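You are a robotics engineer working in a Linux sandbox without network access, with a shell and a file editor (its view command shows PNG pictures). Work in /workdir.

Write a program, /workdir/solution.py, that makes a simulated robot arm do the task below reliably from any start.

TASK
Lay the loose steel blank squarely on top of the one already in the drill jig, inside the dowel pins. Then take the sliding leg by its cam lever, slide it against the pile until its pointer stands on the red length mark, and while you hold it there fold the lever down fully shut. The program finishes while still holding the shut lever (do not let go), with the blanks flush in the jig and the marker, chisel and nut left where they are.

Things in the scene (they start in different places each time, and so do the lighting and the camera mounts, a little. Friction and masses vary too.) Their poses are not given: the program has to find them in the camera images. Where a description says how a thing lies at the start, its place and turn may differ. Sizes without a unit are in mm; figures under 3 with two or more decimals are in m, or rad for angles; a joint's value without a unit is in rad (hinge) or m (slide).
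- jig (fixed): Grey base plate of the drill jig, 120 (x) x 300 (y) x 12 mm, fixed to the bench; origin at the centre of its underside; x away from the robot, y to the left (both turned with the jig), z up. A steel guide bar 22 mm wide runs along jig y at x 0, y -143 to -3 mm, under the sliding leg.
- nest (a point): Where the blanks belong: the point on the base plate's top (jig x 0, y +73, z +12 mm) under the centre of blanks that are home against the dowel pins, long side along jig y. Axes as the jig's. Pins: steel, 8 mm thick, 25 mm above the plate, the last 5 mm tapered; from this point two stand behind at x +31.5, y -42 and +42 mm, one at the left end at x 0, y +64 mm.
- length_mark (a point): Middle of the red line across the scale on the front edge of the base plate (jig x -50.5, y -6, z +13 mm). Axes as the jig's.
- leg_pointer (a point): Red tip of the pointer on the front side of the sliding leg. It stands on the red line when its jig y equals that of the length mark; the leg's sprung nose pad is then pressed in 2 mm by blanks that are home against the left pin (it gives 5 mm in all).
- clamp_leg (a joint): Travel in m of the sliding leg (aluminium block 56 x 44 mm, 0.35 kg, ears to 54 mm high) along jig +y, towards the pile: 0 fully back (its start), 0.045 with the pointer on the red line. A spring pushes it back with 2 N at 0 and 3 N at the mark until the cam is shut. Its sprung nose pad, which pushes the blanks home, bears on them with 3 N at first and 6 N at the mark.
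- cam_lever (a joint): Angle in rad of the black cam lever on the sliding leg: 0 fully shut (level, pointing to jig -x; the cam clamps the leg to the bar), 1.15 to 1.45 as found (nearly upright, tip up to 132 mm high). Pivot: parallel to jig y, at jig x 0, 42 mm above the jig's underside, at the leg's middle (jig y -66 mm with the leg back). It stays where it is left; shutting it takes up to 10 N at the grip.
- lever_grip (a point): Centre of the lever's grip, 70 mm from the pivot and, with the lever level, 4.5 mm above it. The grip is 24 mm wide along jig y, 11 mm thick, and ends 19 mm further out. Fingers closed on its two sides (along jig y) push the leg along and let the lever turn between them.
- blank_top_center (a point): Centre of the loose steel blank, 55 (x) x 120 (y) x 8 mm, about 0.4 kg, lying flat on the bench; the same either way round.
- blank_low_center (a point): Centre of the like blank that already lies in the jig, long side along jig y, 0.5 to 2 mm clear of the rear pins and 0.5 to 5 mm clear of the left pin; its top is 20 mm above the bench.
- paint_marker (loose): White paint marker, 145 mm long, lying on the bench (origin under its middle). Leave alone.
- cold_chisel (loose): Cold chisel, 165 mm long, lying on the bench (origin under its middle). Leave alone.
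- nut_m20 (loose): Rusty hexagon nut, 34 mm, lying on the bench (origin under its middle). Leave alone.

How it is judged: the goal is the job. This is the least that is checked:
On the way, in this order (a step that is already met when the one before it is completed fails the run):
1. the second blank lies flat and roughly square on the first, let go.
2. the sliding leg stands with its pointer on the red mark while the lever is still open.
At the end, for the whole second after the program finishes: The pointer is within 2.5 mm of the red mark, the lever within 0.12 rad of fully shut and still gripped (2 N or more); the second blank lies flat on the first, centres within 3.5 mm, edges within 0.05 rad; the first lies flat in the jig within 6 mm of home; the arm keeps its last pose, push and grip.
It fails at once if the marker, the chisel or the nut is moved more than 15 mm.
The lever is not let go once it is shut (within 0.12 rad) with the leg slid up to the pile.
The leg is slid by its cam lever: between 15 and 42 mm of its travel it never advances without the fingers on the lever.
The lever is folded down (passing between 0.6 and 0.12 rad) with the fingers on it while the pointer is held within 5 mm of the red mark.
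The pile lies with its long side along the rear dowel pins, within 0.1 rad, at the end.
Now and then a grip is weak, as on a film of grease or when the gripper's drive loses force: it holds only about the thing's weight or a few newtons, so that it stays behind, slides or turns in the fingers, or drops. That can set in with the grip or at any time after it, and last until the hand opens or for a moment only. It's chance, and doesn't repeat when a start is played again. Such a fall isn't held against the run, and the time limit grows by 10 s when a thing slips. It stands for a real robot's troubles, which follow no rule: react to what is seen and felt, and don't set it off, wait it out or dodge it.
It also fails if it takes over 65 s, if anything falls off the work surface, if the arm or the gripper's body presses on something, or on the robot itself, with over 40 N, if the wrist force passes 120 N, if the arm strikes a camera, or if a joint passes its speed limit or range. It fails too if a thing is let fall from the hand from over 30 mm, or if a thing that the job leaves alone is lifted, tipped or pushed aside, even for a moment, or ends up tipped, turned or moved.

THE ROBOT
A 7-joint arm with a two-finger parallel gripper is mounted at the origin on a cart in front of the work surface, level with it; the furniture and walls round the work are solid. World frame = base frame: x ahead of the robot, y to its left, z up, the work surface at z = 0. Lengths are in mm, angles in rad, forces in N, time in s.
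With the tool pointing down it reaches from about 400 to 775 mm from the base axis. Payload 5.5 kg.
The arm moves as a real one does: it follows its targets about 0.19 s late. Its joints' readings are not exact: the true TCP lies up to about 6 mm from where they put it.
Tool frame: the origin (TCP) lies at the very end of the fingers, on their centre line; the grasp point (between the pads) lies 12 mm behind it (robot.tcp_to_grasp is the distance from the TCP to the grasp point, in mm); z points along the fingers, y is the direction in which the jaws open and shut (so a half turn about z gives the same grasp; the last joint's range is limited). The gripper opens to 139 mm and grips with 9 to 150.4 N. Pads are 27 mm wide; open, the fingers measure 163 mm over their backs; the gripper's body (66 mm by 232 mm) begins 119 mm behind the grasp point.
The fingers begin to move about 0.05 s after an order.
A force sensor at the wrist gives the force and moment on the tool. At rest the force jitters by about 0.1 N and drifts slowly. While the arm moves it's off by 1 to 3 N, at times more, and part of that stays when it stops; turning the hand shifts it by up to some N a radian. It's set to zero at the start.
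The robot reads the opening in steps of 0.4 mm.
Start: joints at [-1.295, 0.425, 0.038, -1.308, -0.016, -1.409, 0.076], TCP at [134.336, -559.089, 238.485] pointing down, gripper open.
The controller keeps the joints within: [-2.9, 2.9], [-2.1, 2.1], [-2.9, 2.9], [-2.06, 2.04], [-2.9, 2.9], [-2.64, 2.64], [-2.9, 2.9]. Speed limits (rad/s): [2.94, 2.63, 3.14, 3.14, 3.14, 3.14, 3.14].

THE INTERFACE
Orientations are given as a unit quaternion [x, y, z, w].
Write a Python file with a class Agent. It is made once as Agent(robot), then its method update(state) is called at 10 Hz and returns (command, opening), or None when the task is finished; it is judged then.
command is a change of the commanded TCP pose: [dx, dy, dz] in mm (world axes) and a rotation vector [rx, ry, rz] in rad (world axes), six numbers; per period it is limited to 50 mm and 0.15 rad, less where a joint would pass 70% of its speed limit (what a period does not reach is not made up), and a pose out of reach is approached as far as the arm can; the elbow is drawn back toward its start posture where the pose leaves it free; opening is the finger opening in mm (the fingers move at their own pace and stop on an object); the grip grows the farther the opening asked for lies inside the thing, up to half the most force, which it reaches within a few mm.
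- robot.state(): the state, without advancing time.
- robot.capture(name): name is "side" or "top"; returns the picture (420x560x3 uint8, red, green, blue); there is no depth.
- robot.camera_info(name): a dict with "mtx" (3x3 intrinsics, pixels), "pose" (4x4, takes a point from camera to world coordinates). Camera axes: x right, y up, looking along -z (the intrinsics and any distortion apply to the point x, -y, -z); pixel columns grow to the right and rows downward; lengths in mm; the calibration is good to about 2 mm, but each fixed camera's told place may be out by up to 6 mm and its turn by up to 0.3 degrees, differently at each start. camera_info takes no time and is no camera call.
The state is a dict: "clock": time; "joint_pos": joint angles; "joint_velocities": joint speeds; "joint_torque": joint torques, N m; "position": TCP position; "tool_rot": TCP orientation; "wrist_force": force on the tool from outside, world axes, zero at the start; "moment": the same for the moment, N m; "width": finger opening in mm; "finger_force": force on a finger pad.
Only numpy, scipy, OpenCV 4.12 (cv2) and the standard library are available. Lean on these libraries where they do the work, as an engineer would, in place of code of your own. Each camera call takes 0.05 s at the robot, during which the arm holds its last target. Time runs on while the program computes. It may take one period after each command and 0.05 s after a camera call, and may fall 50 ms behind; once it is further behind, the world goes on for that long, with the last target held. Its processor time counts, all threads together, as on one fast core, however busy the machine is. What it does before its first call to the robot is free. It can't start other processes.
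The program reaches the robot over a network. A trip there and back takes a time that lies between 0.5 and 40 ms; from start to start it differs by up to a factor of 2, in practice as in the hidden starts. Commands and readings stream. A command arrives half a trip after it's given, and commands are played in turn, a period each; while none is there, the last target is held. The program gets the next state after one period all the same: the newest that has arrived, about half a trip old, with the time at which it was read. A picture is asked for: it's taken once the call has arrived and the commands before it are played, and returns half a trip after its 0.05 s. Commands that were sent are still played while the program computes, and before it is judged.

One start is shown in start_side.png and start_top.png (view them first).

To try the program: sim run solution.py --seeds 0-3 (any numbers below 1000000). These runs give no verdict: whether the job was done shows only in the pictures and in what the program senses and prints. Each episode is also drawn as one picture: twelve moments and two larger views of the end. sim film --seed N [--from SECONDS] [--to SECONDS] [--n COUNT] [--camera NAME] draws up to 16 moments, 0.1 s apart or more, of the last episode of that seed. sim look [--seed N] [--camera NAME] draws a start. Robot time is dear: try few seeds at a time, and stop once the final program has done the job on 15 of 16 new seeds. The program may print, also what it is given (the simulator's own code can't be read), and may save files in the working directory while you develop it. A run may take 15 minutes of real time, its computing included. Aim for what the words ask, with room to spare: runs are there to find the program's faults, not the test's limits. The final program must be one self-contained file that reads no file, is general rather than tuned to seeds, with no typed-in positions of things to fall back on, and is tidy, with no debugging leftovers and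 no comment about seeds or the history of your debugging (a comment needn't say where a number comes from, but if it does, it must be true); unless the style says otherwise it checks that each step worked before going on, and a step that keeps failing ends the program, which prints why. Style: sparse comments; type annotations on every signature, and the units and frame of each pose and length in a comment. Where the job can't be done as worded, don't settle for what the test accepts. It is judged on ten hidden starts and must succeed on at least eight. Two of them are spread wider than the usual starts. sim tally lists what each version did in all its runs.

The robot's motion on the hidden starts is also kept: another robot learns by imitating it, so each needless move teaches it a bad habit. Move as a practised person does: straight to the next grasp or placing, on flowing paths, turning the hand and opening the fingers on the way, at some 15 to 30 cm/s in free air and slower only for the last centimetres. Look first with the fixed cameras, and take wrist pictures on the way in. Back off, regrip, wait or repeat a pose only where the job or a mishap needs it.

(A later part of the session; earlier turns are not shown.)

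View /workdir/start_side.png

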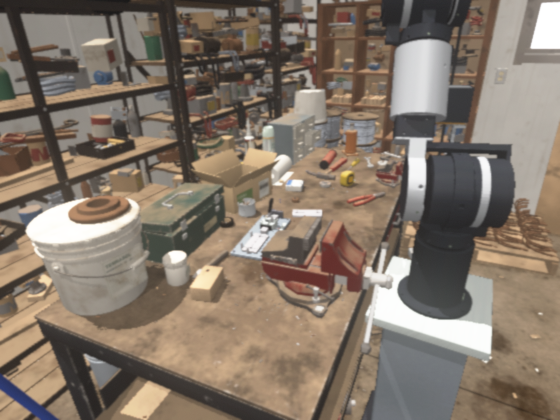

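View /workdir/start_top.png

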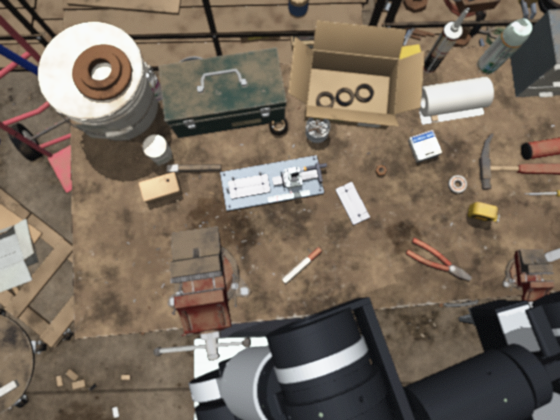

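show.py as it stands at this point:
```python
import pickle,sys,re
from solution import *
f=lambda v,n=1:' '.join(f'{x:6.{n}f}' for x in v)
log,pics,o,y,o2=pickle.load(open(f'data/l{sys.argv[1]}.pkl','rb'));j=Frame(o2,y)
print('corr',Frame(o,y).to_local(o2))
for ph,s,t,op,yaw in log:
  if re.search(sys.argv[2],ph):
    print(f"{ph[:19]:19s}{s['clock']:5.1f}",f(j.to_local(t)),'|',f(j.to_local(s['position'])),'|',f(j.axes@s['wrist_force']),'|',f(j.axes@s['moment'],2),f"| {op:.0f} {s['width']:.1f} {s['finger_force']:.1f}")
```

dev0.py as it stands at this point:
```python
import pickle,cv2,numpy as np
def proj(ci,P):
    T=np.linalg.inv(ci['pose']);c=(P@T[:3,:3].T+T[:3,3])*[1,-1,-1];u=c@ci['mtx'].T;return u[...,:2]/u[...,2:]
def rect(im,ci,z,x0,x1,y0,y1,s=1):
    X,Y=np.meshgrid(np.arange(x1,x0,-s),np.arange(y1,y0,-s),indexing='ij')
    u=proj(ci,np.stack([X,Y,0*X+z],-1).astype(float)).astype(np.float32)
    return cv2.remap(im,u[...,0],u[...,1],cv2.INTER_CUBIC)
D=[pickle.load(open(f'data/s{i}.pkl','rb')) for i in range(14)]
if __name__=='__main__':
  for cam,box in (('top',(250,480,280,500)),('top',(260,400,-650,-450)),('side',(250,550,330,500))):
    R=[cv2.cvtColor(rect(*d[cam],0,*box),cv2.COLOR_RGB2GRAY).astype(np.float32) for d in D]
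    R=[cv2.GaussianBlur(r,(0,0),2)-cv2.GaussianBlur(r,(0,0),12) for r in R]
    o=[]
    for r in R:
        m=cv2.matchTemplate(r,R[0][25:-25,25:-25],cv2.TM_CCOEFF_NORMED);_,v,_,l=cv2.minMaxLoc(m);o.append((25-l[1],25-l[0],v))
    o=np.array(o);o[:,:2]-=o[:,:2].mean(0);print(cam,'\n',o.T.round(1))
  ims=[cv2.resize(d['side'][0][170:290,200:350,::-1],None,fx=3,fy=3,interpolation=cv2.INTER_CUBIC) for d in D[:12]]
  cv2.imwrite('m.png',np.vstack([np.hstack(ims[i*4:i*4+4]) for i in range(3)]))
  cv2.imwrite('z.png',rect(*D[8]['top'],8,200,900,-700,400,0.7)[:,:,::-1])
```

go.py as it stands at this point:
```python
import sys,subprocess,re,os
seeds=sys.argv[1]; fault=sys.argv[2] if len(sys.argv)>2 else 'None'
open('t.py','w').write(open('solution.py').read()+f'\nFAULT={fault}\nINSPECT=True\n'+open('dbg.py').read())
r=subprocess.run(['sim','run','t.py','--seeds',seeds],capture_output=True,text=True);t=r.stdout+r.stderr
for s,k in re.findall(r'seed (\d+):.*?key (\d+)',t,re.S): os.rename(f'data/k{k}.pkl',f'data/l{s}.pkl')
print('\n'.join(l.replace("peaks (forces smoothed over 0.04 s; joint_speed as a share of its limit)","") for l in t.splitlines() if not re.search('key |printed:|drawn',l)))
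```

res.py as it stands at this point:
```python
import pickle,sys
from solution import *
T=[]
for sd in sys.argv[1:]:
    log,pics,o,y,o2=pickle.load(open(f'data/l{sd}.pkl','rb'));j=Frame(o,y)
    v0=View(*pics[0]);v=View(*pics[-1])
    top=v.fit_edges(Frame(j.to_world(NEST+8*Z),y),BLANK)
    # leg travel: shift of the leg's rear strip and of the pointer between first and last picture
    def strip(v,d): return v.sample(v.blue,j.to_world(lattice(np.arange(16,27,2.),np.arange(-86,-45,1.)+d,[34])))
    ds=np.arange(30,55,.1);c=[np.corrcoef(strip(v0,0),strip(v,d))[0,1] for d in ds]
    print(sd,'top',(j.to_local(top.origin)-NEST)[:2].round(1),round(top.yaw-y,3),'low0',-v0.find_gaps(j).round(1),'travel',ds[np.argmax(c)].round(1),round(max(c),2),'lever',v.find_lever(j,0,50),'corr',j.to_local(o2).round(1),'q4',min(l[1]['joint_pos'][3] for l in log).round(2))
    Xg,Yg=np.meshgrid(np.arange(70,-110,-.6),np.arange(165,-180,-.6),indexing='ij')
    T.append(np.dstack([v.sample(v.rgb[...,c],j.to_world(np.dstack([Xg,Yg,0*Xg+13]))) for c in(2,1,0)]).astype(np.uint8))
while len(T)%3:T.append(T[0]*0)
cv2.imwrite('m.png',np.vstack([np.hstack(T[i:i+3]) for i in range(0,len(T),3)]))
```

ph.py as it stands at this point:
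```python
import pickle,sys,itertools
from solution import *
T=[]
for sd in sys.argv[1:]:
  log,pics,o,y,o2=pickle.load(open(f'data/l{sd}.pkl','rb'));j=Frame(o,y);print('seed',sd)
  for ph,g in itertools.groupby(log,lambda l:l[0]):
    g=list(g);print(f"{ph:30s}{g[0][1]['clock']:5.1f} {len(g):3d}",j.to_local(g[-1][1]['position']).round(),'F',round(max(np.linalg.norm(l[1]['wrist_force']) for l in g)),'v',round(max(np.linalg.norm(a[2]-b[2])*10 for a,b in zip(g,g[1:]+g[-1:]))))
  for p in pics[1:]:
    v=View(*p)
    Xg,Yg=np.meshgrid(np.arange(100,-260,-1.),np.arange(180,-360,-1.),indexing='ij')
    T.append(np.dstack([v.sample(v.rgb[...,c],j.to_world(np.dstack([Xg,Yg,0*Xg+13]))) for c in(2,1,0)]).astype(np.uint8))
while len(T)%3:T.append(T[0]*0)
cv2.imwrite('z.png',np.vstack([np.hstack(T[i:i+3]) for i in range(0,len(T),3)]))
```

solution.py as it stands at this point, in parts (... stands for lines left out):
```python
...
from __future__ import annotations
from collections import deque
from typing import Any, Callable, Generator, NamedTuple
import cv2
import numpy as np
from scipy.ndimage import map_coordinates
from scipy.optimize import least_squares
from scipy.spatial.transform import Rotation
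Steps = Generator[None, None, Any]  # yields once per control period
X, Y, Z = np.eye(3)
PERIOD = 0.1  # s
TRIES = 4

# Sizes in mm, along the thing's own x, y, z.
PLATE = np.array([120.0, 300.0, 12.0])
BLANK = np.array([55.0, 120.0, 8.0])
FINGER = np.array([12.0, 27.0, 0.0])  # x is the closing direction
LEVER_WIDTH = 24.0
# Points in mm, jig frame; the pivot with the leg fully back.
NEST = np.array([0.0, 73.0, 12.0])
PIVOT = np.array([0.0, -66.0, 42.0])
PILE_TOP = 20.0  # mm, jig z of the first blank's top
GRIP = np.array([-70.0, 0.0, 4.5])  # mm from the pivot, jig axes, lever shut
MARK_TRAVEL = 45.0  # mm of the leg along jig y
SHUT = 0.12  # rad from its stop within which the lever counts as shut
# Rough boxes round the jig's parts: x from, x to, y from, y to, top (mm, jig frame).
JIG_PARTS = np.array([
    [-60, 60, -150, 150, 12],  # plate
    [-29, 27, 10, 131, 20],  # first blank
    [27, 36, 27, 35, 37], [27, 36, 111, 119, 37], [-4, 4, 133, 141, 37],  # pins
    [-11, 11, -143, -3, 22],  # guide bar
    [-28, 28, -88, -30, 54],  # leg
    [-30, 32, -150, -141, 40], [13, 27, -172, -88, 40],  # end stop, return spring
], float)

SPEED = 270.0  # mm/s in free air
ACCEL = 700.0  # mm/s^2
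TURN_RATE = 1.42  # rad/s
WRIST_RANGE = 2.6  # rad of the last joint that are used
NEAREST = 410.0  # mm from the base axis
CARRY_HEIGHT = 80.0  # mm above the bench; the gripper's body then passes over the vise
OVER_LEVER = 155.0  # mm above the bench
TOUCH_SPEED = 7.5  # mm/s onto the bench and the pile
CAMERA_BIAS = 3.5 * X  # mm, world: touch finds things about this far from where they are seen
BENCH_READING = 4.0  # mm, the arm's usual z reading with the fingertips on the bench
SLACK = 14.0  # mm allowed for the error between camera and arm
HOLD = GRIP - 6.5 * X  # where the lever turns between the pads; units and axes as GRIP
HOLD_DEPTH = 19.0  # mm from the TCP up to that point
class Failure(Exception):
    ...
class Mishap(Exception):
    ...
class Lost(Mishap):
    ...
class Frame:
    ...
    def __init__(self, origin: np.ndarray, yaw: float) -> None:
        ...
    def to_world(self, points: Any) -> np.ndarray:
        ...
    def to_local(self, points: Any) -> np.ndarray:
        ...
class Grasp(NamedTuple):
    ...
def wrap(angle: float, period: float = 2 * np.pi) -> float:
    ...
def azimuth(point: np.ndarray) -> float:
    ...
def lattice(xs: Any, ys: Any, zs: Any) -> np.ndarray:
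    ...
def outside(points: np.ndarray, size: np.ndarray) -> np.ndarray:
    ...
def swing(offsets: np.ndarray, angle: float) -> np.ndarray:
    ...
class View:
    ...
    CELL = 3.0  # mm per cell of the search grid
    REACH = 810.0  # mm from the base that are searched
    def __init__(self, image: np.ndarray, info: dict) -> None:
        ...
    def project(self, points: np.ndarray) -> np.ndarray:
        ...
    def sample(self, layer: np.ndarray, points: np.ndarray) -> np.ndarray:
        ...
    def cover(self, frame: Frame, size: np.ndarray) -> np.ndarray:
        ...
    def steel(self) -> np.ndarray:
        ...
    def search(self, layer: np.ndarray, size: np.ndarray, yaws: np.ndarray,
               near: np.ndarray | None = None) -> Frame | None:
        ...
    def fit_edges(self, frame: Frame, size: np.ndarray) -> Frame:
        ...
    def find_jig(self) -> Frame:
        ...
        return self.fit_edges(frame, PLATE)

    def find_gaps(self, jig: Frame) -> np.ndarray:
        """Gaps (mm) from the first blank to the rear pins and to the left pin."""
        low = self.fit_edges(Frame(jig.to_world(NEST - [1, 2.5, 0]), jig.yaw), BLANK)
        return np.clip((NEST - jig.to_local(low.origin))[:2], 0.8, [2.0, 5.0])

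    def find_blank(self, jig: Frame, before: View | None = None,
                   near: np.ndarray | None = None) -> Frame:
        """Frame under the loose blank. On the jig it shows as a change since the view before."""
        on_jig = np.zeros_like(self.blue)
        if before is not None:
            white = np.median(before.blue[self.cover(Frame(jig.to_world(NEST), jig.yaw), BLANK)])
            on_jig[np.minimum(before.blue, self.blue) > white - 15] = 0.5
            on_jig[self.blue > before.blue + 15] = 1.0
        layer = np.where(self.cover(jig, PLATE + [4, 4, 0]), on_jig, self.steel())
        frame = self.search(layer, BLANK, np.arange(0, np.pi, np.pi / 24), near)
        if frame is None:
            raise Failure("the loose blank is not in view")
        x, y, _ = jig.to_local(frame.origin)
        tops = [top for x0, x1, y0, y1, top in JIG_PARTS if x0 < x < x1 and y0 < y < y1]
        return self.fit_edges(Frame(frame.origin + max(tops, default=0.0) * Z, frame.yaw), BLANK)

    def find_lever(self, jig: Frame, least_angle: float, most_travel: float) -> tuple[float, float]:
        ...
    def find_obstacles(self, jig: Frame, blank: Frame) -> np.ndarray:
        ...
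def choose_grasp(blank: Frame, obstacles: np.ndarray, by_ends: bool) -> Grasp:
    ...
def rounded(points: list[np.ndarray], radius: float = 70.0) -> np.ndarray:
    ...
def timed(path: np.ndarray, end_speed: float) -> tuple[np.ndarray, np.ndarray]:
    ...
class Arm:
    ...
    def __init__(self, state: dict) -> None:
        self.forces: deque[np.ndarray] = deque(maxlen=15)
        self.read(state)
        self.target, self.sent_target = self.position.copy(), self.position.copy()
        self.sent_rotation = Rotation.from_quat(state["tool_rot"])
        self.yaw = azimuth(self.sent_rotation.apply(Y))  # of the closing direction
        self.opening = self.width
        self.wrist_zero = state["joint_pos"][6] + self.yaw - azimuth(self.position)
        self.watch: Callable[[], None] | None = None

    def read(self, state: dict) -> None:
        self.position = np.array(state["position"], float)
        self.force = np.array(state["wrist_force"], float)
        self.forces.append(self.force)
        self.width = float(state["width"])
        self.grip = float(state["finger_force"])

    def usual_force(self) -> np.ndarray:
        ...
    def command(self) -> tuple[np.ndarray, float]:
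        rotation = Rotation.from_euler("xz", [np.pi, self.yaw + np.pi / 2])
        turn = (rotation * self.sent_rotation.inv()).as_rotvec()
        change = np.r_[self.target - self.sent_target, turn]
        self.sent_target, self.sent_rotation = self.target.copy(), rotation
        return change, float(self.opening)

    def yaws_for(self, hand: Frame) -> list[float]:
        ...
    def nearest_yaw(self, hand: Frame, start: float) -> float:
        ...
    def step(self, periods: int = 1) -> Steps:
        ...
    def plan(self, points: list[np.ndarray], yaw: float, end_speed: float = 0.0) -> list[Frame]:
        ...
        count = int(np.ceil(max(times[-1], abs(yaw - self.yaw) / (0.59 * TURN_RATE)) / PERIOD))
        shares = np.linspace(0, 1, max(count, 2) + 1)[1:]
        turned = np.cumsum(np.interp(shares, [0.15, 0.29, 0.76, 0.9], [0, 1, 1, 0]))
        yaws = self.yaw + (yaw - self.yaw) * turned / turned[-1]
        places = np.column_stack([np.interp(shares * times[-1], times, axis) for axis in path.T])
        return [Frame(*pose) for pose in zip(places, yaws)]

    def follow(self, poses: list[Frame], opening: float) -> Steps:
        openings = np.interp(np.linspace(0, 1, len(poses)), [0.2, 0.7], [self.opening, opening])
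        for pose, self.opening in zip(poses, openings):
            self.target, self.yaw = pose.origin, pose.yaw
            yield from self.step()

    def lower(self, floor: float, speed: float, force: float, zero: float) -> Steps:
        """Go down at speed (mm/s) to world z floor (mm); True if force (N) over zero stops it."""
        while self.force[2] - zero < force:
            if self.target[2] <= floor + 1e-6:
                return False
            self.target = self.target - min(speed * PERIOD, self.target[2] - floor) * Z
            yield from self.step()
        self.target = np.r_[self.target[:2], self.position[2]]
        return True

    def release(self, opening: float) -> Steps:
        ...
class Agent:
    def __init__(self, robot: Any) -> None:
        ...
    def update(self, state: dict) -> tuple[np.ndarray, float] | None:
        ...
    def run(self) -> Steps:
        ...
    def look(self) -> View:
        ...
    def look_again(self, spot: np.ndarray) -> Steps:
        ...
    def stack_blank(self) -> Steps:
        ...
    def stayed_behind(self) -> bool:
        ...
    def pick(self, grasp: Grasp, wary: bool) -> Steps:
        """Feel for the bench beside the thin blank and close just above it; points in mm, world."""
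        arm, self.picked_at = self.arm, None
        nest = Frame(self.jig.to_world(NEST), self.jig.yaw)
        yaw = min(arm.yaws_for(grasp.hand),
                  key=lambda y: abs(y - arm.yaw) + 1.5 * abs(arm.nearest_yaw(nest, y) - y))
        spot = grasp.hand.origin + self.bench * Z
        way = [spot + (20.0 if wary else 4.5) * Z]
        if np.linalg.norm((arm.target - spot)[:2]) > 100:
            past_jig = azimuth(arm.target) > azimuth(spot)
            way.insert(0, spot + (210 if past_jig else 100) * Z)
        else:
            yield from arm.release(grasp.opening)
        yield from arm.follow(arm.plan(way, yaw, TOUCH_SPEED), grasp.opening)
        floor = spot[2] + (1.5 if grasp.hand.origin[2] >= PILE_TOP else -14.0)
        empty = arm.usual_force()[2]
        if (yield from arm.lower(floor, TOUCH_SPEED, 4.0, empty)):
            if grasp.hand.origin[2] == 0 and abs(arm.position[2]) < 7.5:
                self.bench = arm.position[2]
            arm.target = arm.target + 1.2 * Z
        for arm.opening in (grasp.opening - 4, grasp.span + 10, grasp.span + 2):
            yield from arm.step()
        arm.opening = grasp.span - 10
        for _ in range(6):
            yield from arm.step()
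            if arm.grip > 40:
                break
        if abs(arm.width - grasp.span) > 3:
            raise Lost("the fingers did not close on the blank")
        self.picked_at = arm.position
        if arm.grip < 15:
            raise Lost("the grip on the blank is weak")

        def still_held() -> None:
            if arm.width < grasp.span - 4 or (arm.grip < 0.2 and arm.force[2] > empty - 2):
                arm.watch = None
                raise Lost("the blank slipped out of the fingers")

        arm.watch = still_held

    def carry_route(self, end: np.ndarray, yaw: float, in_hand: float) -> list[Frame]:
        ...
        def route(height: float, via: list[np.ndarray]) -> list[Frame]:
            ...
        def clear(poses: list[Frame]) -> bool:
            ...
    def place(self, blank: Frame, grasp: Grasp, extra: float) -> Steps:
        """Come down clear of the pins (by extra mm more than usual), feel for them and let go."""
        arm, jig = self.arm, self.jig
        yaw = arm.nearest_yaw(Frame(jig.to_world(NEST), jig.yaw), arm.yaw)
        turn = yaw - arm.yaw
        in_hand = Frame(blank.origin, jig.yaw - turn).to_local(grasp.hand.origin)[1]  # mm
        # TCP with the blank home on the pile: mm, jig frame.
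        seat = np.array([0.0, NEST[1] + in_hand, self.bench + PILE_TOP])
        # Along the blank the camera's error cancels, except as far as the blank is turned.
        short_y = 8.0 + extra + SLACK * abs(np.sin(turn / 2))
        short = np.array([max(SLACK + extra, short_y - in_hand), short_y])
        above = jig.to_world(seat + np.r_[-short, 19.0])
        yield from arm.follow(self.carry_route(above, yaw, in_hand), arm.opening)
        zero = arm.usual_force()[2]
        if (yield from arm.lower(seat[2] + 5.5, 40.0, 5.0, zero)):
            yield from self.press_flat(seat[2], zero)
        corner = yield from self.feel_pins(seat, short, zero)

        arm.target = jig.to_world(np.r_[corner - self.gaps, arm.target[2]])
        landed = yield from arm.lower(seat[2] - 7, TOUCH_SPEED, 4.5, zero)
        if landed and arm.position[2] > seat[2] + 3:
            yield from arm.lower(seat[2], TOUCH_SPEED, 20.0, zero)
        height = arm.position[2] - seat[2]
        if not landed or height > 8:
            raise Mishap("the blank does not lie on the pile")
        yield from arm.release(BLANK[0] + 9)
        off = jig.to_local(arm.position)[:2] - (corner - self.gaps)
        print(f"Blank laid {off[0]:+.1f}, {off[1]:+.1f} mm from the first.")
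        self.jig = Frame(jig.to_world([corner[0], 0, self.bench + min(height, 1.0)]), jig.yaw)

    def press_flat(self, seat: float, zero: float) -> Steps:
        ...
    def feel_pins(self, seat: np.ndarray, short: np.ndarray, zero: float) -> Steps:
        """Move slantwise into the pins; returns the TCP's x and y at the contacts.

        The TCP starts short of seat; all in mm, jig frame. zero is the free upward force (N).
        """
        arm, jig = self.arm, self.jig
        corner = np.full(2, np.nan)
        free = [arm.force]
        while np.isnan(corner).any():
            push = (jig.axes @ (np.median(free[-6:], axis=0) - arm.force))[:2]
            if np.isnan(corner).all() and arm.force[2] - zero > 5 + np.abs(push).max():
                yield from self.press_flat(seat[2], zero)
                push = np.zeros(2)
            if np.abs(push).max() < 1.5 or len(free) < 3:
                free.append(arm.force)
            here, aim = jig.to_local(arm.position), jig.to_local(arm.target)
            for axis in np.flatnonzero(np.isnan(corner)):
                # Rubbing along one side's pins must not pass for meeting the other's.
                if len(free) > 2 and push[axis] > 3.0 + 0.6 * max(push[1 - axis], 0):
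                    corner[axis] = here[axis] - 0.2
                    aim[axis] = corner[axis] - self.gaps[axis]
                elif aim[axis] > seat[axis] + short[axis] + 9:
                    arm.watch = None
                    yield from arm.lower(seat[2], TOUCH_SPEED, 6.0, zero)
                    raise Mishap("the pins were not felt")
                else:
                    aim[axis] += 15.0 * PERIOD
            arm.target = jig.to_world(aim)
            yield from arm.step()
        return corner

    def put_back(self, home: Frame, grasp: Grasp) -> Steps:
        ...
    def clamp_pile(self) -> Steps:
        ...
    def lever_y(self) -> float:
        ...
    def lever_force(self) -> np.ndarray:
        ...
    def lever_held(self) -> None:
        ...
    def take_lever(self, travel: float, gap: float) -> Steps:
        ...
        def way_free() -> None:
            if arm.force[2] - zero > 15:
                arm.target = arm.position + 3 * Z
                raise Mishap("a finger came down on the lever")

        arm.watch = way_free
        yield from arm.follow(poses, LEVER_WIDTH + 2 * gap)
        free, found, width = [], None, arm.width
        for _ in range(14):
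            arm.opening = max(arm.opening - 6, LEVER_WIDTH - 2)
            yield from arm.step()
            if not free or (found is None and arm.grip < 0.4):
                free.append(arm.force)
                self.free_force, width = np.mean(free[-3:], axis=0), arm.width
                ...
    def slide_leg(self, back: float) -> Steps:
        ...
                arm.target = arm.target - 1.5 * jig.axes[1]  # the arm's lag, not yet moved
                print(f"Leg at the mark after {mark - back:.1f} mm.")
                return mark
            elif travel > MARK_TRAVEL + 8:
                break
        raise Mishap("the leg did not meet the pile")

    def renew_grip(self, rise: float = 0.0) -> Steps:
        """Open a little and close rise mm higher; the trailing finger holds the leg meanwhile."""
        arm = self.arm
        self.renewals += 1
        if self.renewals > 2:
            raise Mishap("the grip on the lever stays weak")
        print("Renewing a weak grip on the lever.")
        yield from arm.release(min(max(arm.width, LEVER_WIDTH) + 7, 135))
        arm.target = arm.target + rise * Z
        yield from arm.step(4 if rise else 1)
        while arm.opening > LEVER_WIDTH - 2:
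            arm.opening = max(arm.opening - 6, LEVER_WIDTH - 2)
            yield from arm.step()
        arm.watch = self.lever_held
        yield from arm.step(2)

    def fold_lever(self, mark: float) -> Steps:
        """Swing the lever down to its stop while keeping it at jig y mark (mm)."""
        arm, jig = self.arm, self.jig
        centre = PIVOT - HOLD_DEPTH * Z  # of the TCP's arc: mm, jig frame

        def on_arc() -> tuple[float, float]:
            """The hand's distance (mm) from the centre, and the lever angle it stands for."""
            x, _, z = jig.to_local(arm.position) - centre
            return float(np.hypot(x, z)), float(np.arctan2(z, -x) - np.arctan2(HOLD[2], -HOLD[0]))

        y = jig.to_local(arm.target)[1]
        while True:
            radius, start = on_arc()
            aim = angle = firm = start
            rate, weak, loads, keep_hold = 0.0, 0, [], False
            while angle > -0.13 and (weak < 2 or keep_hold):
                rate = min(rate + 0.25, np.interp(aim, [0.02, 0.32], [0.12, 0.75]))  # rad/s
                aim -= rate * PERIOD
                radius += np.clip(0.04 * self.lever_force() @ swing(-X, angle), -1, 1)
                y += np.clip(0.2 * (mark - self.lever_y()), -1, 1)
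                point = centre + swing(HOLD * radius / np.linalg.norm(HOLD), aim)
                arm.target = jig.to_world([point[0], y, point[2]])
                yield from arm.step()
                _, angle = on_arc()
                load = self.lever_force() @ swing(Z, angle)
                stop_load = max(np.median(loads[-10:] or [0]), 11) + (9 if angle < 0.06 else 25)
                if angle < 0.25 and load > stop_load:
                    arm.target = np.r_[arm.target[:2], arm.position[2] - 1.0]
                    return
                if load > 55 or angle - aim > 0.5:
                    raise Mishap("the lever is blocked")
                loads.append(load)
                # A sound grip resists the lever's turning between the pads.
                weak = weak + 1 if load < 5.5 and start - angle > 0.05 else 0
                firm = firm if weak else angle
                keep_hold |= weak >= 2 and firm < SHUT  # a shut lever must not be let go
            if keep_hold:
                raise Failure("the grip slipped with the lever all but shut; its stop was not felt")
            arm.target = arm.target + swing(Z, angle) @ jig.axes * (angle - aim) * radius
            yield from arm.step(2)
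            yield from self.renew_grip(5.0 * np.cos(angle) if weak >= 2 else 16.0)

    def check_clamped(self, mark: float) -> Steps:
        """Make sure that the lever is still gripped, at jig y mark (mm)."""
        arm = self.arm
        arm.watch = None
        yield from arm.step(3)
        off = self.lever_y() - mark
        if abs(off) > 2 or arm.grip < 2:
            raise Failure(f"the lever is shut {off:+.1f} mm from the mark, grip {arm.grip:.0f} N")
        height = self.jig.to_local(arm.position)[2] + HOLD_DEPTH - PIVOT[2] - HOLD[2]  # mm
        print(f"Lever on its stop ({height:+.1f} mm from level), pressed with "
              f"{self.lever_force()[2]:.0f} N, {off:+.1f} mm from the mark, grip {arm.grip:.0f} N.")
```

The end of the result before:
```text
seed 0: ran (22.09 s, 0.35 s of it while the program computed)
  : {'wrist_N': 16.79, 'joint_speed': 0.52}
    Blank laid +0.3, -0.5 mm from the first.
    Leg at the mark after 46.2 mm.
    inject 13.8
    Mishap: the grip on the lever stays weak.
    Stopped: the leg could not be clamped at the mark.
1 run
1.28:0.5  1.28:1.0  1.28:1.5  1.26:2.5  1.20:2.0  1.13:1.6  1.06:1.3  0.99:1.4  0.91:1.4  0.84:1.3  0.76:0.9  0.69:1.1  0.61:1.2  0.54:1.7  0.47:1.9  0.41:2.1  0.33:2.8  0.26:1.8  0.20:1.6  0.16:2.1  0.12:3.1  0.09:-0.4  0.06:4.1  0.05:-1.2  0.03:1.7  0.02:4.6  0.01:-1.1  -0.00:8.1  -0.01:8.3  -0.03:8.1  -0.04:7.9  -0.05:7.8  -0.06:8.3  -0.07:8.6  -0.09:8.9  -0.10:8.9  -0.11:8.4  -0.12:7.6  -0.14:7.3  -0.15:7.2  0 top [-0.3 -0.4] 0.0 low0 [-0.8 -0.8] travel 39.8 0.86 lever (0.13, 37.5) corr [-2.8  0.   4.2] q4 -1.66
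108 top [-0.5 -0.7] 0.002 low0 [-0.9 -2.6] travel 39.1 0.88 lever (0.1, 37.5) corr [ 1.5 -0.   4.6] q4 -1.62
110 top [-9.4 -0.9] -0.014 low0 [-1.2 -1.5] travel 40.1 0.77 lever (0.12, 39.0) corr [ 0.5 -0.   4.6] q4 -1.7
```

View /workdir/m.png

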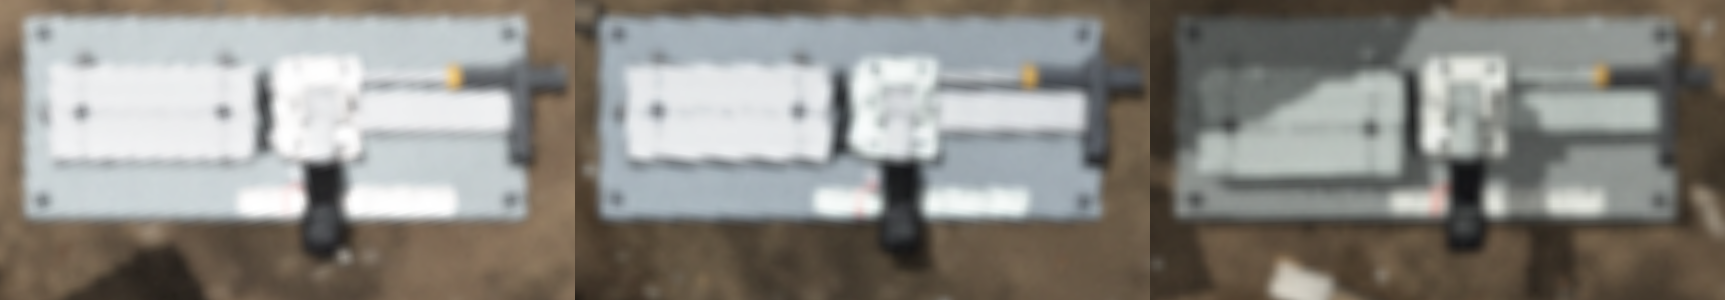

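```bash
cd /workdir; python3 show.py 110 'pick$|place/[lr]|feel|take_leve$' | cut -c1-140; python3 - <<'E'
import pickle
from solution import *
log,pics,o,y,o2=pickle.load(open('data/l110.pkl','rb'));j=Frame(o,y);v=View(*pics[0]);b=v.find_blank(j);g=choose_grasp(b,v.find_obstacles(j,b),False)
print(o,y,b.origin,b.yaw,b.to_local(g.hand.origin),g[1:]);cv2.imwrite('z.png',cv2.resize(pics[0][0][:,:,::-1],None,fx=2,fy=2))
E
```

View /workdir/z.png

```text
corr [ 5.29363820e-01 -8.81756802e-16  4.60453561e+00]
pick                 3.7 -184.2 -340.0    0.2 | -184.2 -340.3   -1.0 |   -2.1    5.0   15.2 |   0.35   0.33  -0.02 | 79 83.0 7.6
pick                 3.8 -184.2 -340.0    0.2 | -184.0 -341.1   -1.0 |   -2.3   -3.5    5.0 |  -1.43   0.52  -0.12 | 65 81.1 2.5
pick                 3.9 -184.2 -340.0    0.2 | -183.7 -341.3   -1.0 |    0.1    1.1   -0.4 |  -0.04  -0.01   0.02 | 57 75.8 0.0
pick                 4.0 -184.2 -340.0    0.2 | -183.6 -340.4   -0.3 |    0.0    1.7   -0.0 |   0.00  -0.01   0.03 | 45 63.3 0.0
pick                 4.1 -184.2 -340.0    0.2 | -183.6 -340.5    0.4 |    0.5    1.3   -1.7 |   0.86   0.06   0.07 | 45 54.6 29.4
place/lower          6.8  -14.5   59.2   34.0 |  -18.6   58.5   57.1 |   -0.7    2.3   -4.2 |   0.07  -0.20   0.05 | 45 54.2 75.2
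place/lower          6.9  -14.5   59.2   30.0 |  -16.8   58.3   46.5 |   -1.4    1.0   -5.0 |  -0.05  -0.08   0.06 | 45 54.2 75.2
place/lower          7.0  -14.5   59.2   26.0 |  -15.4   57.9   39.7 |   -1.1    1.6   -4.9 |  -0.05  -0.08   0.04 | 45 54.2 75.2
place/lower          7.1  -14.5   59.2   24.5 |  -14.4   58.2   35.4 |   -1.1    1.3   -4.2 |  -0.03  -0.08   0.04 | 45 54.2 75.2
place/feel_pins      7.2  -13.0   60.7   24.5 |  -13.9   58.4   31.6 |   -0.8    1.3   -4.1 |  -0.04  -0.08   0.05 | 45 54.2 75.2
place/feel_pins      7.3  -11.5   62.2   24.5 |  -14.4   58.6   27.7 |   -0.8    1.3   -4.3 |  -0.04  -0.11   0.04 | 45 54.2 75.2
place/feel_pins      7.4  -10.0   63.7   24.5 |  -14.7   59.1   25.5 |   -1.8    1.2   -4.8 |  -0.07   0.02   0.04 | 45 54.2 75.2
place/feel_pins      7.5   -8.5   65.2   24.5 |  -12.7   60.4   25.1 |   -1.3    1.1   -4.6 |  -0.06  -0.04   0.03 | 45 54.2 75.2
place/feel_pins      7.6   -7.0   66.7   24.5 |  -10.5   62.3   25.1 |   -1.2    1.5   -4.1 |  -0.03  -0.10   0.04 | 45 54.2 75.2
place/feel_pins      7.7   -5.5   68.2   24.5 |   -9.4   63.7   24.9 |   -1.3    1.3   -4.4 |  -0.04  -0.03   0.05 | 45 54.2 75.2
place/feel_pins      7.8   -4.0   69.7   24.5 |   -8.1   65.1   24.8 |   -1.0    1.5   -4.3 |  -0.05  -0.06   0.05 | 45 54.2 75.2
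place/feel_pins      7.9   -2.5   71.2   24.5 |   -6.7   66.5   24.8 |   -1.2    1.7   -4.3 |  -0.04  -0.06   0.05 | 45 54.2 75.2
place/feel_pins      8.0   -1.0   72.7   24.5 |   -5.3   68.0   24.7 |   -1.0    1.3   -4.3 |  -0.03  -0.05   0.04 | 45 54.2 75.2
place/feel_pins      8.1    0.5   67.0   24.5 |   -4.0   68.7   24.8 |   -1.5   -2.5   -4.0 |  -1.10   0.15   0.04 | 45 54.2 75.2
place/feel_pins      8.2    2.0   67.0   24.5 |   -2.8   68.8   24.7 |   -2.7   -6.0   -4.1 |  -2.08   0.36   0.05 | 45 54.2 75.2
place/feel_pins      8.3    3.5   67.0   24.5 |   -1.2   68.7   24.6 |   -1.4   -0.8   -4.6 |  -0.63   0.09   0.04 | 45 54.2 75.2
place/feel_pins      8.4   -1.2   67.0   24.5 |    0.2   68.3   24.6 |   -7.8    2.6   -2.1 |   0.14   0.68   0.30 | 45 54.2 75.2
place/lower          8.5   -1.2   67.0   23.6 |    0.1   67.5   24.4 |  -16.3    1.6    2.0 |   0.08   1.51   0.37 | 45 54.2 75.2
place/lower          8.6   -1.2   67.0   22.9 |   -0.1   66.9   24.0 |   -3.8    1.1   -2.4 |  -0.08   0.17   0.06 | 45 54.2 75.2
place/lower          8.7   -1.2   67.0   22.1 |   -0.4   66.9   23.5 |   -1.2    1.3   -4.4 |  -0.03  -0.08   0.06 | 45 54.2 75.2
place/lower          8.8   -1.2   67.0   21.4 |   -1.0   66.9   23.2 |   -1.4    1.5   -4.4 |  -0.03  -0.05   0.04 | 45 54.2 75.2
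place/lower          8.9   -1.2   67.0   20.6 |   -1.0   66.8   23.2 |   -1.1    1.5   -4.2 |  -0.04  -0.07   0.06 | 45 54.2 75.2
place/lower          9.0   -1.2   67.0   19.9 |   -1.0   66.8   23.1 |   -1.0    1.5   -4.0 |  -0.02  -0.08   0.06 | 45 54.2 75.2
place/lower          9.1   -1.2   67.0   19.1 |   -1.3   66.6   22.4 |   -1.3    1.4   -3.9 |  -0.05  -0.03   0.06 | 45 54.2 75.2
place/lower          9.2   -1.2   67.0   19.0 |   -1.5   66.7   21.2 |   -1.1    1.6   -4.1 |  -0.05  -0.06   0.06 | 45 54.2 75.2
place/release        9.3   -1.2   67.0   19.0 |   -1.1   66.6   20.8 |   -4.0    1.8   11.6 |   0.01   0.46   0.07 | 64 54.2 75.2
place/release        9.4   -1.2   67.0   19.0 |   -0.6   66.5   20.6 |   -1.2    1.4   -0.7 |  -0.05  -0.01   0.05 | 64 57.6 0.0
take_leve           11.4  -22.1  -64.0   96.4 |  -21.1  -63.1  112.3 |    0.3    0.6   -0.9 |  -0.10  -0.01   0.02 | 52 58.0 0.0
take_leve           11.5  -22.1  -64.0   96.4 |  -22.0  -63.1  102.9 |    0.2    1.2   -1.7 |  -0.01  -0.01   0.03 | 46 55.3 0.0
take_leve           11.6  -22.1  -64.0   96.4 |  -22.1  -63.4   98.8 |    0.2    0.9   -0.5 |  -0.01   0.00   0.02 | 40 50.0 0.0
take_leve           11.7  -22.1  -64.0   96.4 |  -22.1  -63.8   96.9 |    0.3    0.9   -0.2 |  -0.02  -0.01   0.02 | 34 44.0 0.0
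take_leve           11.8  -22.1  -64.0   96.4 |  -22.2  -64.1   96.2 |   -0.0    1.1   -0.3 |   0.00  -0.01   0.03 | 28 37.9 0.0
take_leve           11.9  -22.1  -64.0   96.4 |  -22.1  -64.2   96.4 |   -0.0    1.1    0.0 |  -0.00  -0.02   0.03 | 22 31.8 0.0
take_leve           12.0  -22.1  -64.0   96.4 |  -22.0  -64.3   96.8 |    0.1    1.0    0.1 |  -0.02  -0.03   0.00 | 22 25.8 0.0
take_leve           23.2  -48.3  -64.0   82.5 |  -48.6  -64.8   98.7 |   -0.2    1.3   -1.2 |  -0.02  -0.02   0.01 | 58 64.1 0.0
take_leve           23.3  -48.3  -64.0   82.5 |  -48.9  -64.6   88.7 |   -0.4    1.0   -1.8 |  -0.05  -0.01   0.02 | 52 61.4 0.0
take_leve           23.4  -48.3  -64.0   82.5 |  -48.5  -63.7   84.7 |    0.3    1.5   -0.6 |  -0.01  -0.01   0.02 | 46 55.7 0.0
take_leve           23.5  -48.3  -64.0   82.5 |  -48.0  -63.8   83.7 |   -0.1    1.4   -0.0 |  -0.03  -0.02   0.00 | 40 50.0 0.0
take_leve           23.6  -48.3  -64.0   82.5 |  -48.1  -64.1   83.0 |    0.1    1.3    0.1 |  -0.03  -0.01   0.02 | 34 44.0 0.0
take_leve           23.7  -48.3  -64.0   82.5 |  -48.3  -64.3   82.5 |    0.1    1.4    0.2 |  -0.03  -0.02   0.02 | 28 37.9 0.0
take_leve           23.8  -48.3  -64.0   82.5 |  -48.4  -64.4   82.5 |    0.1    1.3    0.2 |  -0.01  -0.02   0.02 | 22 31.8 0.0
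take_leve           23.9  -48.3  -64.0   82.5 |  -48.3  -64.4   82.6 |    0.4    1.2    0.4 |  -0.04  -0.01   0.02 | 22 25.8 0.0
[660.60079809  22.73835349   0.        ] 0.004023816671970742 [ 475.34603065 -318.58165247    0.        ] 1.7806951115871332 [ 1.72454073e-14 -3.00000000e+00  0.00000000e+00] (np.float64(83.0), np.float64(55.0), np.float64(13.499999999999993))
```

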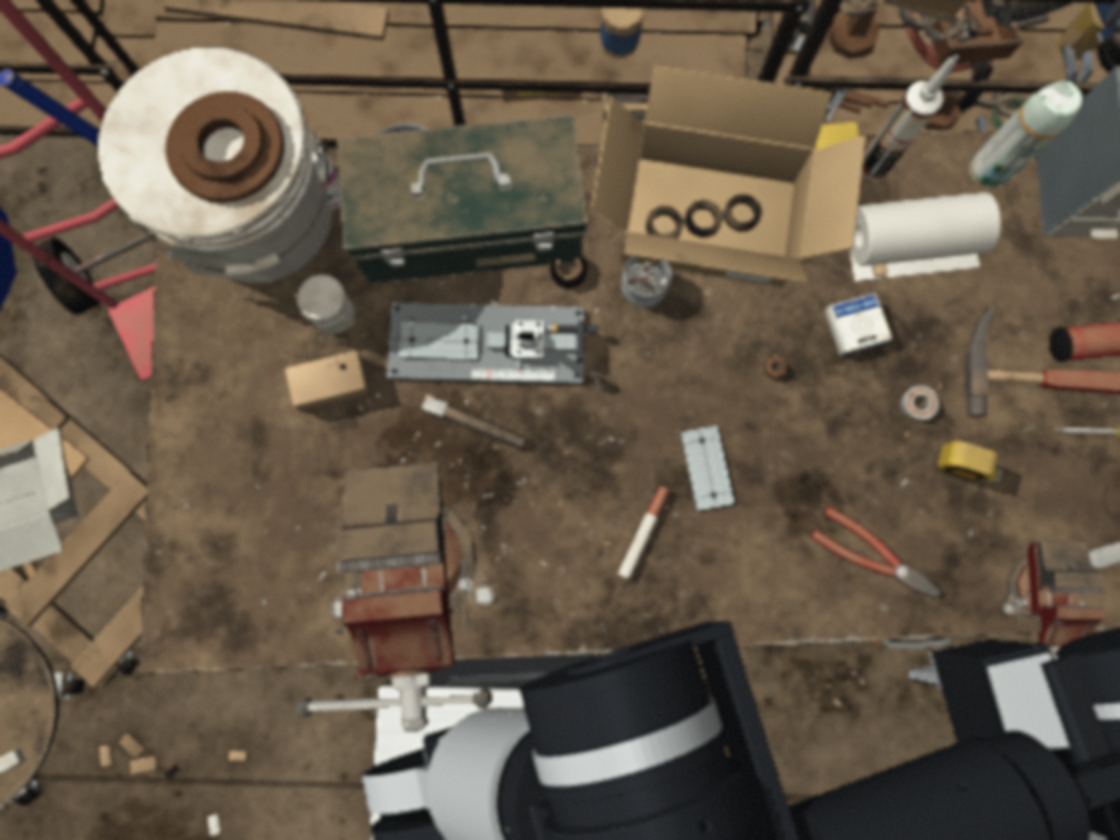

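```bash
cd /workdir; python3 - <<'E'
s=open('solution.py').read()
def R(a,b):
    global s
    assert s.count(a)==1,(a,s.count(a)); s=s.replace(a,b)
def B(a,z,b):
    global s
    i=s.index(a);k=s.index(z,i);s=s[:i]+b+s[k:]
R("LEVER_WIDTH = 24.0\n","LEVER_WIDTH = 24.0\nBODY_LENGTH = 232.0  # of the gripper, along the closing direction\n")
R("NEAREST = 410.0","MOST_LEAN = 0.18  # rad; any more would lift the blank's rear edge past the pins\nNEAREST = 410.0")
R("    def find_blank(",'''    def find_room(self, jig: Frame) -> float:
        """Distance (mm) along jig x from the nest to the foot of the dark toolbox behind it."""
        xs, ys = np.arange(PLATE[0] / 2 + 8, 160), np.arange(-60.0, 46.0, self.CELL)
        points = jig.to_world(lattice(xs, NEST[1] + ys, [0]))
        red, green = (self.sample(self.rgb[..., i], points).reshape(len(ys), -1) for i in (0, 1))
        dark = (red < 0.5 * np.median(self.rgb[..., 0])) & (red < green + 4)
        return float(xs[dark.mean(0) > 0.15].min(initial=xs[-1]))

    def find_blank(''')
R("        self.opening = self.width\n","        self.lean = np.zeros(3)  # rotation vector away from straight down\n        self.opening = self.width\n")
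R("        self.forces.append(self.force)\n","        self.forces.append(self.force)\n        self.moment = np.array(state[\"moment\"], float)  # N m\n")
R("""        rotation = Rotation.from_euler("xz", [np.pi, self.yaw + np.pi / 2])
""","""        upright = Rotation.from_euler("xz", [np.pi, self.yaw + np.pi / 2])
        rotation = Rotation.from_rotvec(self.lean) * upright
""")
B("    def follow(","    def lower(",'''    def follow(self, poses: list[Frame], opening: float, lean: Any = (0, 0, 0)) -> Steps:
        """Run through poses, changing to opening (mm) and lean on the way."""
        first_opening, first_lean = self.opening, self.lean
        shares = np.interp(np.linspace(0, 1, len(poses)), [0.25, 0.7], [0, 1])
        for pose, share in zip(poses, shares):
            self.target, self.yaw = pose.origin, pose.yaw
            self.opening = first_opening + share * (opening - first_opening)
            self.lean = first_lean + share * (lean - first_lean)
            yield from self.step()

''')
B("        # TCP with the blank home on the pile","        if landed and","""        # Where the gripper's body lacks room behind the jig, the hand leans towards the robot.
        lacking = max(BODY_LENGTH / 2 + 7 + 2 * extra - self.first_view.find_room(jig), 0)
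        lean = min(lacking / 140, MOST_LEAN)
        # TCP with the blank home on the pile: mm, jig frame.
        seat = np.array([0.0, NEST[1] + in_hand, self.bench + PILE_TOP + lean * BLANK[0] / 2])
        # Along the blank the camera's error cancels, except as far as the blank is turned.
        short_y = 8.0 + extra + SLACK * abs(np.sin(turn / 2))
        short = np.array([max(SLACK + extra + lacking - 140 * lean, short_y - in_hand), short_y])
        route = self.carry_route(jig.to_world(seat + np.r_[-short, 19.0]), yaw, in_hand)
        yield from arm.follow(route, arm.opening, -lean * jig.axes[1])
        zero = arm.usual_force()[2]
        if (yield from arm.lower(seat[2] + 5.5 - 17 * lean, 40.0, 5.0, zero)):
            yield from self.press_flat(seat[2], zero)
        corner = yield from self.feel_pins(seat, short, zero)

        goal = corner - self.gaps - [BLANK[0] * (1 - np.cos(lean)), 0]
        arm.target = jig.to_world(np.r_[goal, arm.target[2]])
        landed = yield from arm.lower(seat[2] - 7, TOUCH_SPEED, 4.5, zero)
""")
R("[:2] - (corner - self.gaps)","[:2] - goal")
R("        free = [arm.force]\n","        free, free_moment = [arm.force], arm.moment\n")
R("                free.append(arm.force)\n            here","                free.append(arm.force)\n                free_moment = arm.moment if len(free) < 5 else free_moment\n            here")
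R("""                    corner[axis] = here[axis] - 0.2
""","""                    moment = abs((arm.moment - free_moment) @ jig.axes[1 - axis])
                    if moment < 0.18 * push[axis]:  # too near the wrist to be the blank
                        raise Mishap("the gripper's body touched something beside the jig")
                    corner[axis] = here[axis] - 0.2
""")
R("            if arm.force[2] - zero > 15:","            if arm.force[2] - zero > 15 and arm.width > LEVER_WIDTH + gap:")
B("        y = jig.to_local(arm.target)[1]\n        while True","    def check_clamped",'''        y = jig.to_local(arm.target)[1]
        while True:
            radius, start = on_arc()
            aim = angle = start
            rate, weak, loads = 0.0, 0, []
            # A lever that is all but shut is never let go, however weak the grip.
            while weak < 2 or angle < SHUT + 0.1:
                rate = min(rate + 0.25, np.interp(aim, [0.02, 0.32], [0.12, 0.75]))  # rad/s
                aim -= rate * PERIOD
                radius += np.clip(0.04 * self.lever_force() @ swing(-X, angle), -1, 1)
                y += np.clip(0.2 * (mark - self.lever_y()), -1, 1)
                point = centre + swing(HOLD * radius / np.linalg.norm(HOLD), aim)
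                arm.target = jig.to_world([point[0], y, point[2]])
                yield from arm.step()
                _, angle = on_arc()
                load = self.lever_force() @ swing(Z, angle)
                stop_load = max(np.median(loads[-10:] or [0]), 11) + (9 if angle < 0.06 else 25)
                if angle < 0.2 and load > stop_load:
                    arm.target = np.r_[arm.target[:2], arm.position[2] - 1.0]
                    return
                if angle < -0.09:
                    raise Failure("the lever is folded and held, but too weakly to feel its stop")
                if load > 55 or angle - aim > 0.5:
                    raise Mishap("the lever is blocked")
                loads.append(load)
                # A sound grip resists the lever's turning between the pads.
                weak = weak + 1 if load < 4.5 and start - angle > 0.05 else 0
            arm.target = arm.target + swing(Z, angle) @ jig.axes * (angle - aim) * radius
            yield from arm.step(2)
            yield from self.renew_grip()

''')
R("def renew_grip(self, rise: float = 0.0)","def renew_grip(self)")
R("Open a little and close rise mm higher;","Open a little and close again;")
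R("""        arm.target = arm.target + rise * Z
        yield from arm.step(4 if rise else 1)
""","""        yield from arm.step()
""")
open('solution.py','w').write(s)
E
awk 'length>100{print FNR}' solution.py
python3 - <<'E'
from solution import *
from dev0 import D
import pickle
for i,p in enumerate([d['top'] for d in D]+[pickle.load(open(f'data/l{k}.pkl','rb'))[1][0] for k in(14,15,108,110)]):
    v=View(*p);j=v.find_jig();r=v.find_room(j);print(i,j.to_world(NEST).round(),r,j.to_world(NEST+r*X).round())
E
python3 go.py 110-111; python3 go.py 108; python3 res.py 108 110 111;python3 ph.py 110 111 | grep -v insp
```

View /workdir/m.png

```text
0 [635. -77.  12.] 142.0 [ 773. -108.   12.]
1 [526.  -1.  12.] 159.0 [683.  23.  12.]
2 [678. -45.  12.] 107.0 [783. -64.  12.]
3 [540.  21.  12.] 159.0 [699.  27.  12.]
4 [620. -79.  12.] 144.0 [ 762. -106.   12.]
5 [670.  34.  12.] 116.0 [784.  12.  12.]
6 [ 635. -115.   12.] 138.0 [ 773. -109.   12.]
7 [620.   0.  12.] 159.0 [779.   1.  12.]
8 [554. -85.  12.] 159.0 [713. -77.  12.]
9 [580.   0.  12.] 159.0 [739.  11.  12.]
10 [494. -60.  12.] 159.0 [653. -52.  12.]
11 [664. -31.  12.] 110.0 [772. -53.  12.]
12 [653.  76.  12.] 133.0 [785.  92.  12.]
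13 [594.   3.  12.] 159.0 [752.   7.  12.]
14 [588. -20.  12.] 159.0 [744.  10.  12.]
15 [597. -96.  12.] 159.0 [754. -67.  12.]
16 [619. -32.  12.] 159.0 [776. -10.  12.]
17 [660.  96.  12.] 105.0 [765.  96.  12.]
seed 110: ran (23.31 s, 0.28 s of it while the program computed)
  : {'wrist_N': 33.63, 'joint_speed': 0.34}
    Blank laid +0.3, -0.4 mm from the first.
    Leg at the mark after 45.5 mm.
    Lever on its stop (-2.2 mm from level), pressed with 22 N, +0.4 mm from the mark, grip 67 N.
    T 17.5
seed 111: ran (24.31 s, 0.28 s of it while the program computed)
  : {'wrist_N': 57.22, 'joint_speed': 0.5}
    Blank laid +0.4, -0.5 mm from the first.
    Leg at the mark after 45.4 mm.
    Lever on its stop (+0.1 mm from level), pressed with 19 N, -0.1 mm from the mark, grip 71 N.
    T 18.5
2 run
seed 108: ran (23.12 s, 0.28 s of it while the program computed)
  : {'wrist_N': 37.1, 'joint_speed': 0.51}
    Blank laid +0.4, -1.0 mm from the first.
    Leg at the mark after 45.3 mm.
    Lever on its stop (-3.3 mm from level), pressed with 27 N, -0.1 mm from the mark, grip 65 N.
    T 17.3
1 run
108 top [-0.5  0.3] 0.002 low0 [-0.9 -2.6] travel 46.4 0.9 lever (0.04, 43.5) corr [ 1.5 -0.   4.5] q4 -1.63
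110 top [-0.3 -1.5] -0.02 low0 [-1.2 -1.5] travel 37.7 0.88 lever (0.16, 37.5) corr [12.1 -0.   4.6] q4 -1.82
111 top [-0.7 -0.7] -0.001 low0 [-0.8 -3.6] travel 42.1 0.65 lever (0.24, 42.0) corr [ 2.8 -0.   4.6] q4 -1.68
seed 110
pick/follow                     0.0  25 [-183. -339.   43.] F 2 v 264
pick/lower                      2.8   9 [-184. -340.    4.] F 3 v 8
pick                            3.7   5 [-183. -341.    5.] F 16 v 0
place/follow                    4.2  26 [-23.  55.  75.] F 7 v 266
place/lower                     6.8   4 [-14.  58.  43.] F 5 v 40
place/feel_pins                 7.2  21 [12. 67. 30.] F 8 v 57
place/lower                     9.3   6 [11. 67. 30.] F 10 v 8
place/release                   9.9   2 [11. 67. 29.] F 17 v 0
take_leve/follow               10.1  19 [ -8. -61. 129.] F 3 v 241
take_leve                      12.0   7 [-10. -64. 101.] F 2 v 0
slide_leg                      12.7  16 [-10. -20. 101.] F 7 v 70
fold_leve                      14.3  30 [-66. -18.  31.] F 18 v 60
check_cla                      17.3   3 [-66. -18.  30.] F 33 v 0
                               21.9   1 [-290.  315.  230.] F 2 v 0
seed 111
pick/follow                     0.0  25 [-162. -126.   41.] F 2 v 260
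pick/lower                      2.8   9 [-163. -127.    4.] F 2 v 8
pick                            3.7   5 [-162. -127.    5.] F 10 v 0
place/follow                    4.2  18 [-25.  51.  74.] F 7 v 269
place/lower                     6.0   4 [-16.  56.  40.] F 5 v 40
place/feel_pins                 6.4   3 [-16.  56.  31.] F 5 v 21
place/feel_pins/press_fla/lower  6.7   4 [-11.  60.  28.] F 9 v 15
place/feel_pins/press_fla       7.1   6 [-11.  61.  30.] F 58 v 44
place/feel_pins                 7.7  17 [ 3. 81. 32.] F 11 v 80
place/lower                     9.4  12 [ 2. 77. 26.] F 11 v 8
place/release                  10.6   2 [ 3. 76. 25.] F 6 v 0
take_leve/follow               10.8  19 [ -2. -63. 134.] F 2 v 234
take_leve                      12.7   7 [ -2. -62. 105.] F 22 v 44
slide_leg                      13.4  18 [ -2. -15. 105.] F 15 v 70
fold_leve                      15.2  31 [-73. -15.  33.] F 20 v 59
check_cla                      18.3   3 [-73. -15.  32.] F 35 v 0
                               22.9   1 [-141.  401.  230.] F 1 v 0
```

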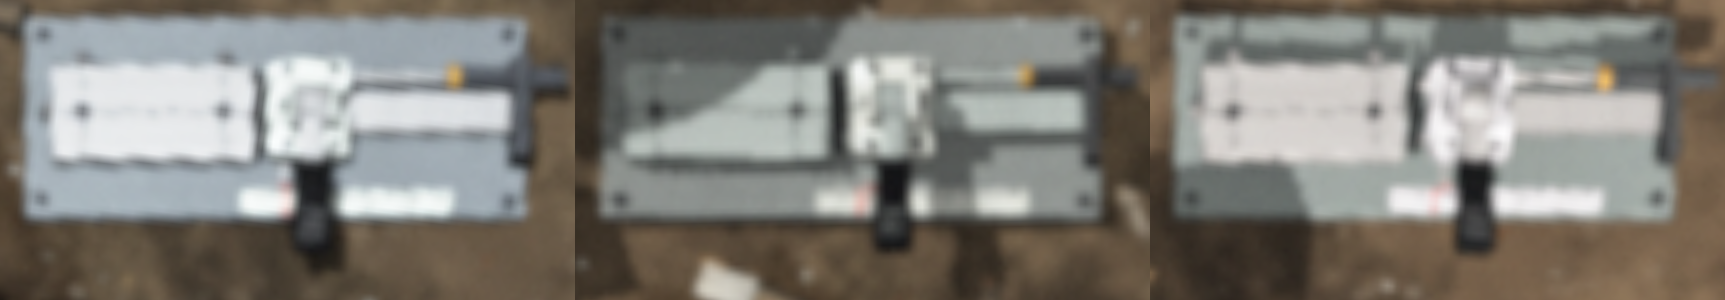

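```bash
cd /workdir; python3 show.py 111 'feel' | head -14| cut -c1-140; python3 show.py 111 'take_leve$' | cut -c1-140;python3 - <<'E'
import pickle
from solution import *
for k in (2,3,4,5,6,7,8,9,10,11,12,14,15,108,110,111):
    log,pics,o,y,o2=pickle.load(open(f'data/l{k}.pkl','rb'));j=Frame(o2,y)
    P=np.array([j.to_local(l[1]['position']) for l in log if 'feel' in l[0]]);e=13+P[:,1]-P[:,1].max()
    print(k,o[:2].round(),'end y',e[2].round(1),'lowest z over bar',P[e<-3,2].min(initial=99).round(1))
E
```

```text
corr [ 2.80865576e+00 -5.65403049e-15  4.55551312e+00]
place/feel_pins      6.4  -17.8   58.0   24.5 |  -19.1   55.8   31.4 |    0.1   -0.3   -4.9 |   0.01  -0.04   0.01 | 45 54.2 75.2
place/feel_pins      6.5  -16.3   59.5   24.5 |  -19.3   55.9   27.8 |    0.0   -0.4   -5.3 |  -0.00  -0.01  -0.00 | 45 54.2 75.2
place/feel_pins      6.6  -14.8   61.0   24.5 |  -18.9   56.2   26.0 |   -0.8   -0.3   -0.5 |  -0.28   0.08  -0.04 | 45 54.2 75.2
place/feel_pins/pre  6.7  -14.8   61.0   23.0 |  -18.0   57.2   25.4 |   -0.5   -1.0    1.9 |  -0.60   0.02  -0.04 | 45 54.2 75.2
place/feel_pins/pre  6.8  -14.8   61.0   21.5 |  -16.3   58.7   25.2 |   -0.6   -0.7    2.8 |  -0.55   0.04  -0.06 | 45 54.2 75.2
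place/feel_pins/pre  6.9  -14.8   61.0   20.0 |  -15.2   60.0   24.7 |   -0.9   -0.4    5.2 |  -0.72   0.06  -0.06 | 45 54.2 75.2
place/feel_pins/pre  7.0  -14.8   61.0   19.0 |  -14.3   60.3   23.9 |   -1.8    0.8    9.1 |  -0.51   0.31  -0.10 | 45 54.2 75.2
place/feel_pins/pre  7.1  -14.8   61.0   23.5 |  -13.5   60.1   23.5 |   -5.9    4.7   38.1 |   0.59   1.07  -0.03 | 45 54.2 75.2
place/feel_pins/pre  7.2  -14.8   61.0   23.5 |  -12.8   59.8   23.3 |   -8.2    6.7   57.0 |   1.26   1.56  -0.02 | 45 54.2 75.2
place/feel_pins/pre  7.3  -14.8   61.0   28.0 |  -12.5   59.8   23.5 |   -5.0    3.1   32.6 |   0.23   0.91  -0.01 | 45 54.2 75.2
place/feel_pins/pre  7.4  -14.8   61.0   28.0 |  -12.6   59.8   23.6 |    0.2   -0.6   11.9 |  -0.78  -0.33  -0.02 | 45 54.2 75.2
place/feel_pins/pre  7.5  -14.8   61.0   28.0 |  -12.9   60.0   24.5 |    0.9   -0.8    3.2 |  -0.63  -0.46   0.06 | 45 54.2 75.2
place/feel_pins/pre  7.6  -14.8   61.0   28.0 |  -13.8   60.7   25.9 |   -0.1   -0.4   -2.8 |  -0.12  -0.13   0.01 | 45 54.2 75.2
corr [ 2.80865576e+00 -5.65403049e-15  4.55551312e+00]
take_leve           12.7   -5.5  -64.0   99.4 |   -5.1  -64.8  116.4 |    0.0    0.0   -0.9 |  -0.03  -0.04   0.02 | 52 58.0 0.0
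take_leve           12.8   -5.5  -64.0   99.4 |   -5.9  -65.3  107.0 |   -0.4   -0.1   -0.3 |  -0.01   0.01   0.00 | 46 55.3 0.0
take_leve           12.9   -5.5  -64.0   99.4 |   -5.7  -64.6  102.4 |   -0.1    0.2   -0.5 |   0.01  -0.02   0.00 | 40 50.0 0.0
take_leve           13.0   -5.5  -64.0   99.4 |   -5.5  -64.1  101.0 |   -0.3    0.5    0.2 |   0.01  -0.03  -0.00 | 34 44.0 0.0
take_leve           13.1   -5.5  -64.0   99.4 |   -5.8  -63.9  100.4 |   -0.4    0.5    0.1 |   0.02  -0.02  -0.00 | 28 37.9 0.0
take_leve           13.2   -5.5  -64.0   99.4 |   -5.6  -64.1  100.3 |   -0.1    0.4    0.4 |   0.06  -0.02  -0.02 | 22 31.8 0.3
take_leve           13.3   -5.5  -59.6   99.4 |   -4.8  -62.1  100.0 |   -2.9   16.3   15.1 |   4.72   0.83  -0.03 | 22 26.2 8.5
2 [ 661. -116.] end y -2.2 lowest z over bar 99.0
3 [539. -52.] end y -13.1 lowest z over bar 22.4
4 [ 603. -151.] end y -15.9 lowest z over bar 29.2
5 [652. -37.] end y 0.0 lowest z over bar 99.0
6 [ 635. -188.] end y -0.4 lowest z over bar 99.0
7 [620. -73.] end y -4.5 lowest z over bar 24.8
8 [ 558. -158.] end y -7.8 lowest z over bar 25.3
9 [585. -72.] end y -6.5 lowest z over bar 24.8
10 [ 498. -133.] end y -3.5 lowest z over bar 25.8
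11 [ 649. -102.] end y -8.9 lowest z over bar 25.2
12 [662.   3.] end y 0.3 lowest z over bar 99.0
14 [601. -92.] end y -2.2 lowest z over bar 31.4
15 [ 611. -167.] end y -0.2 lowest z over bar 99.0
108 [ 629. -105.] end y 0.1 lowest z over bar 99.0
110 [661.  23.] end y 3.1 lowest z over bar 99.0
111 [ 627. -192.] end y -11.5 lowest z over bar 23.3
```

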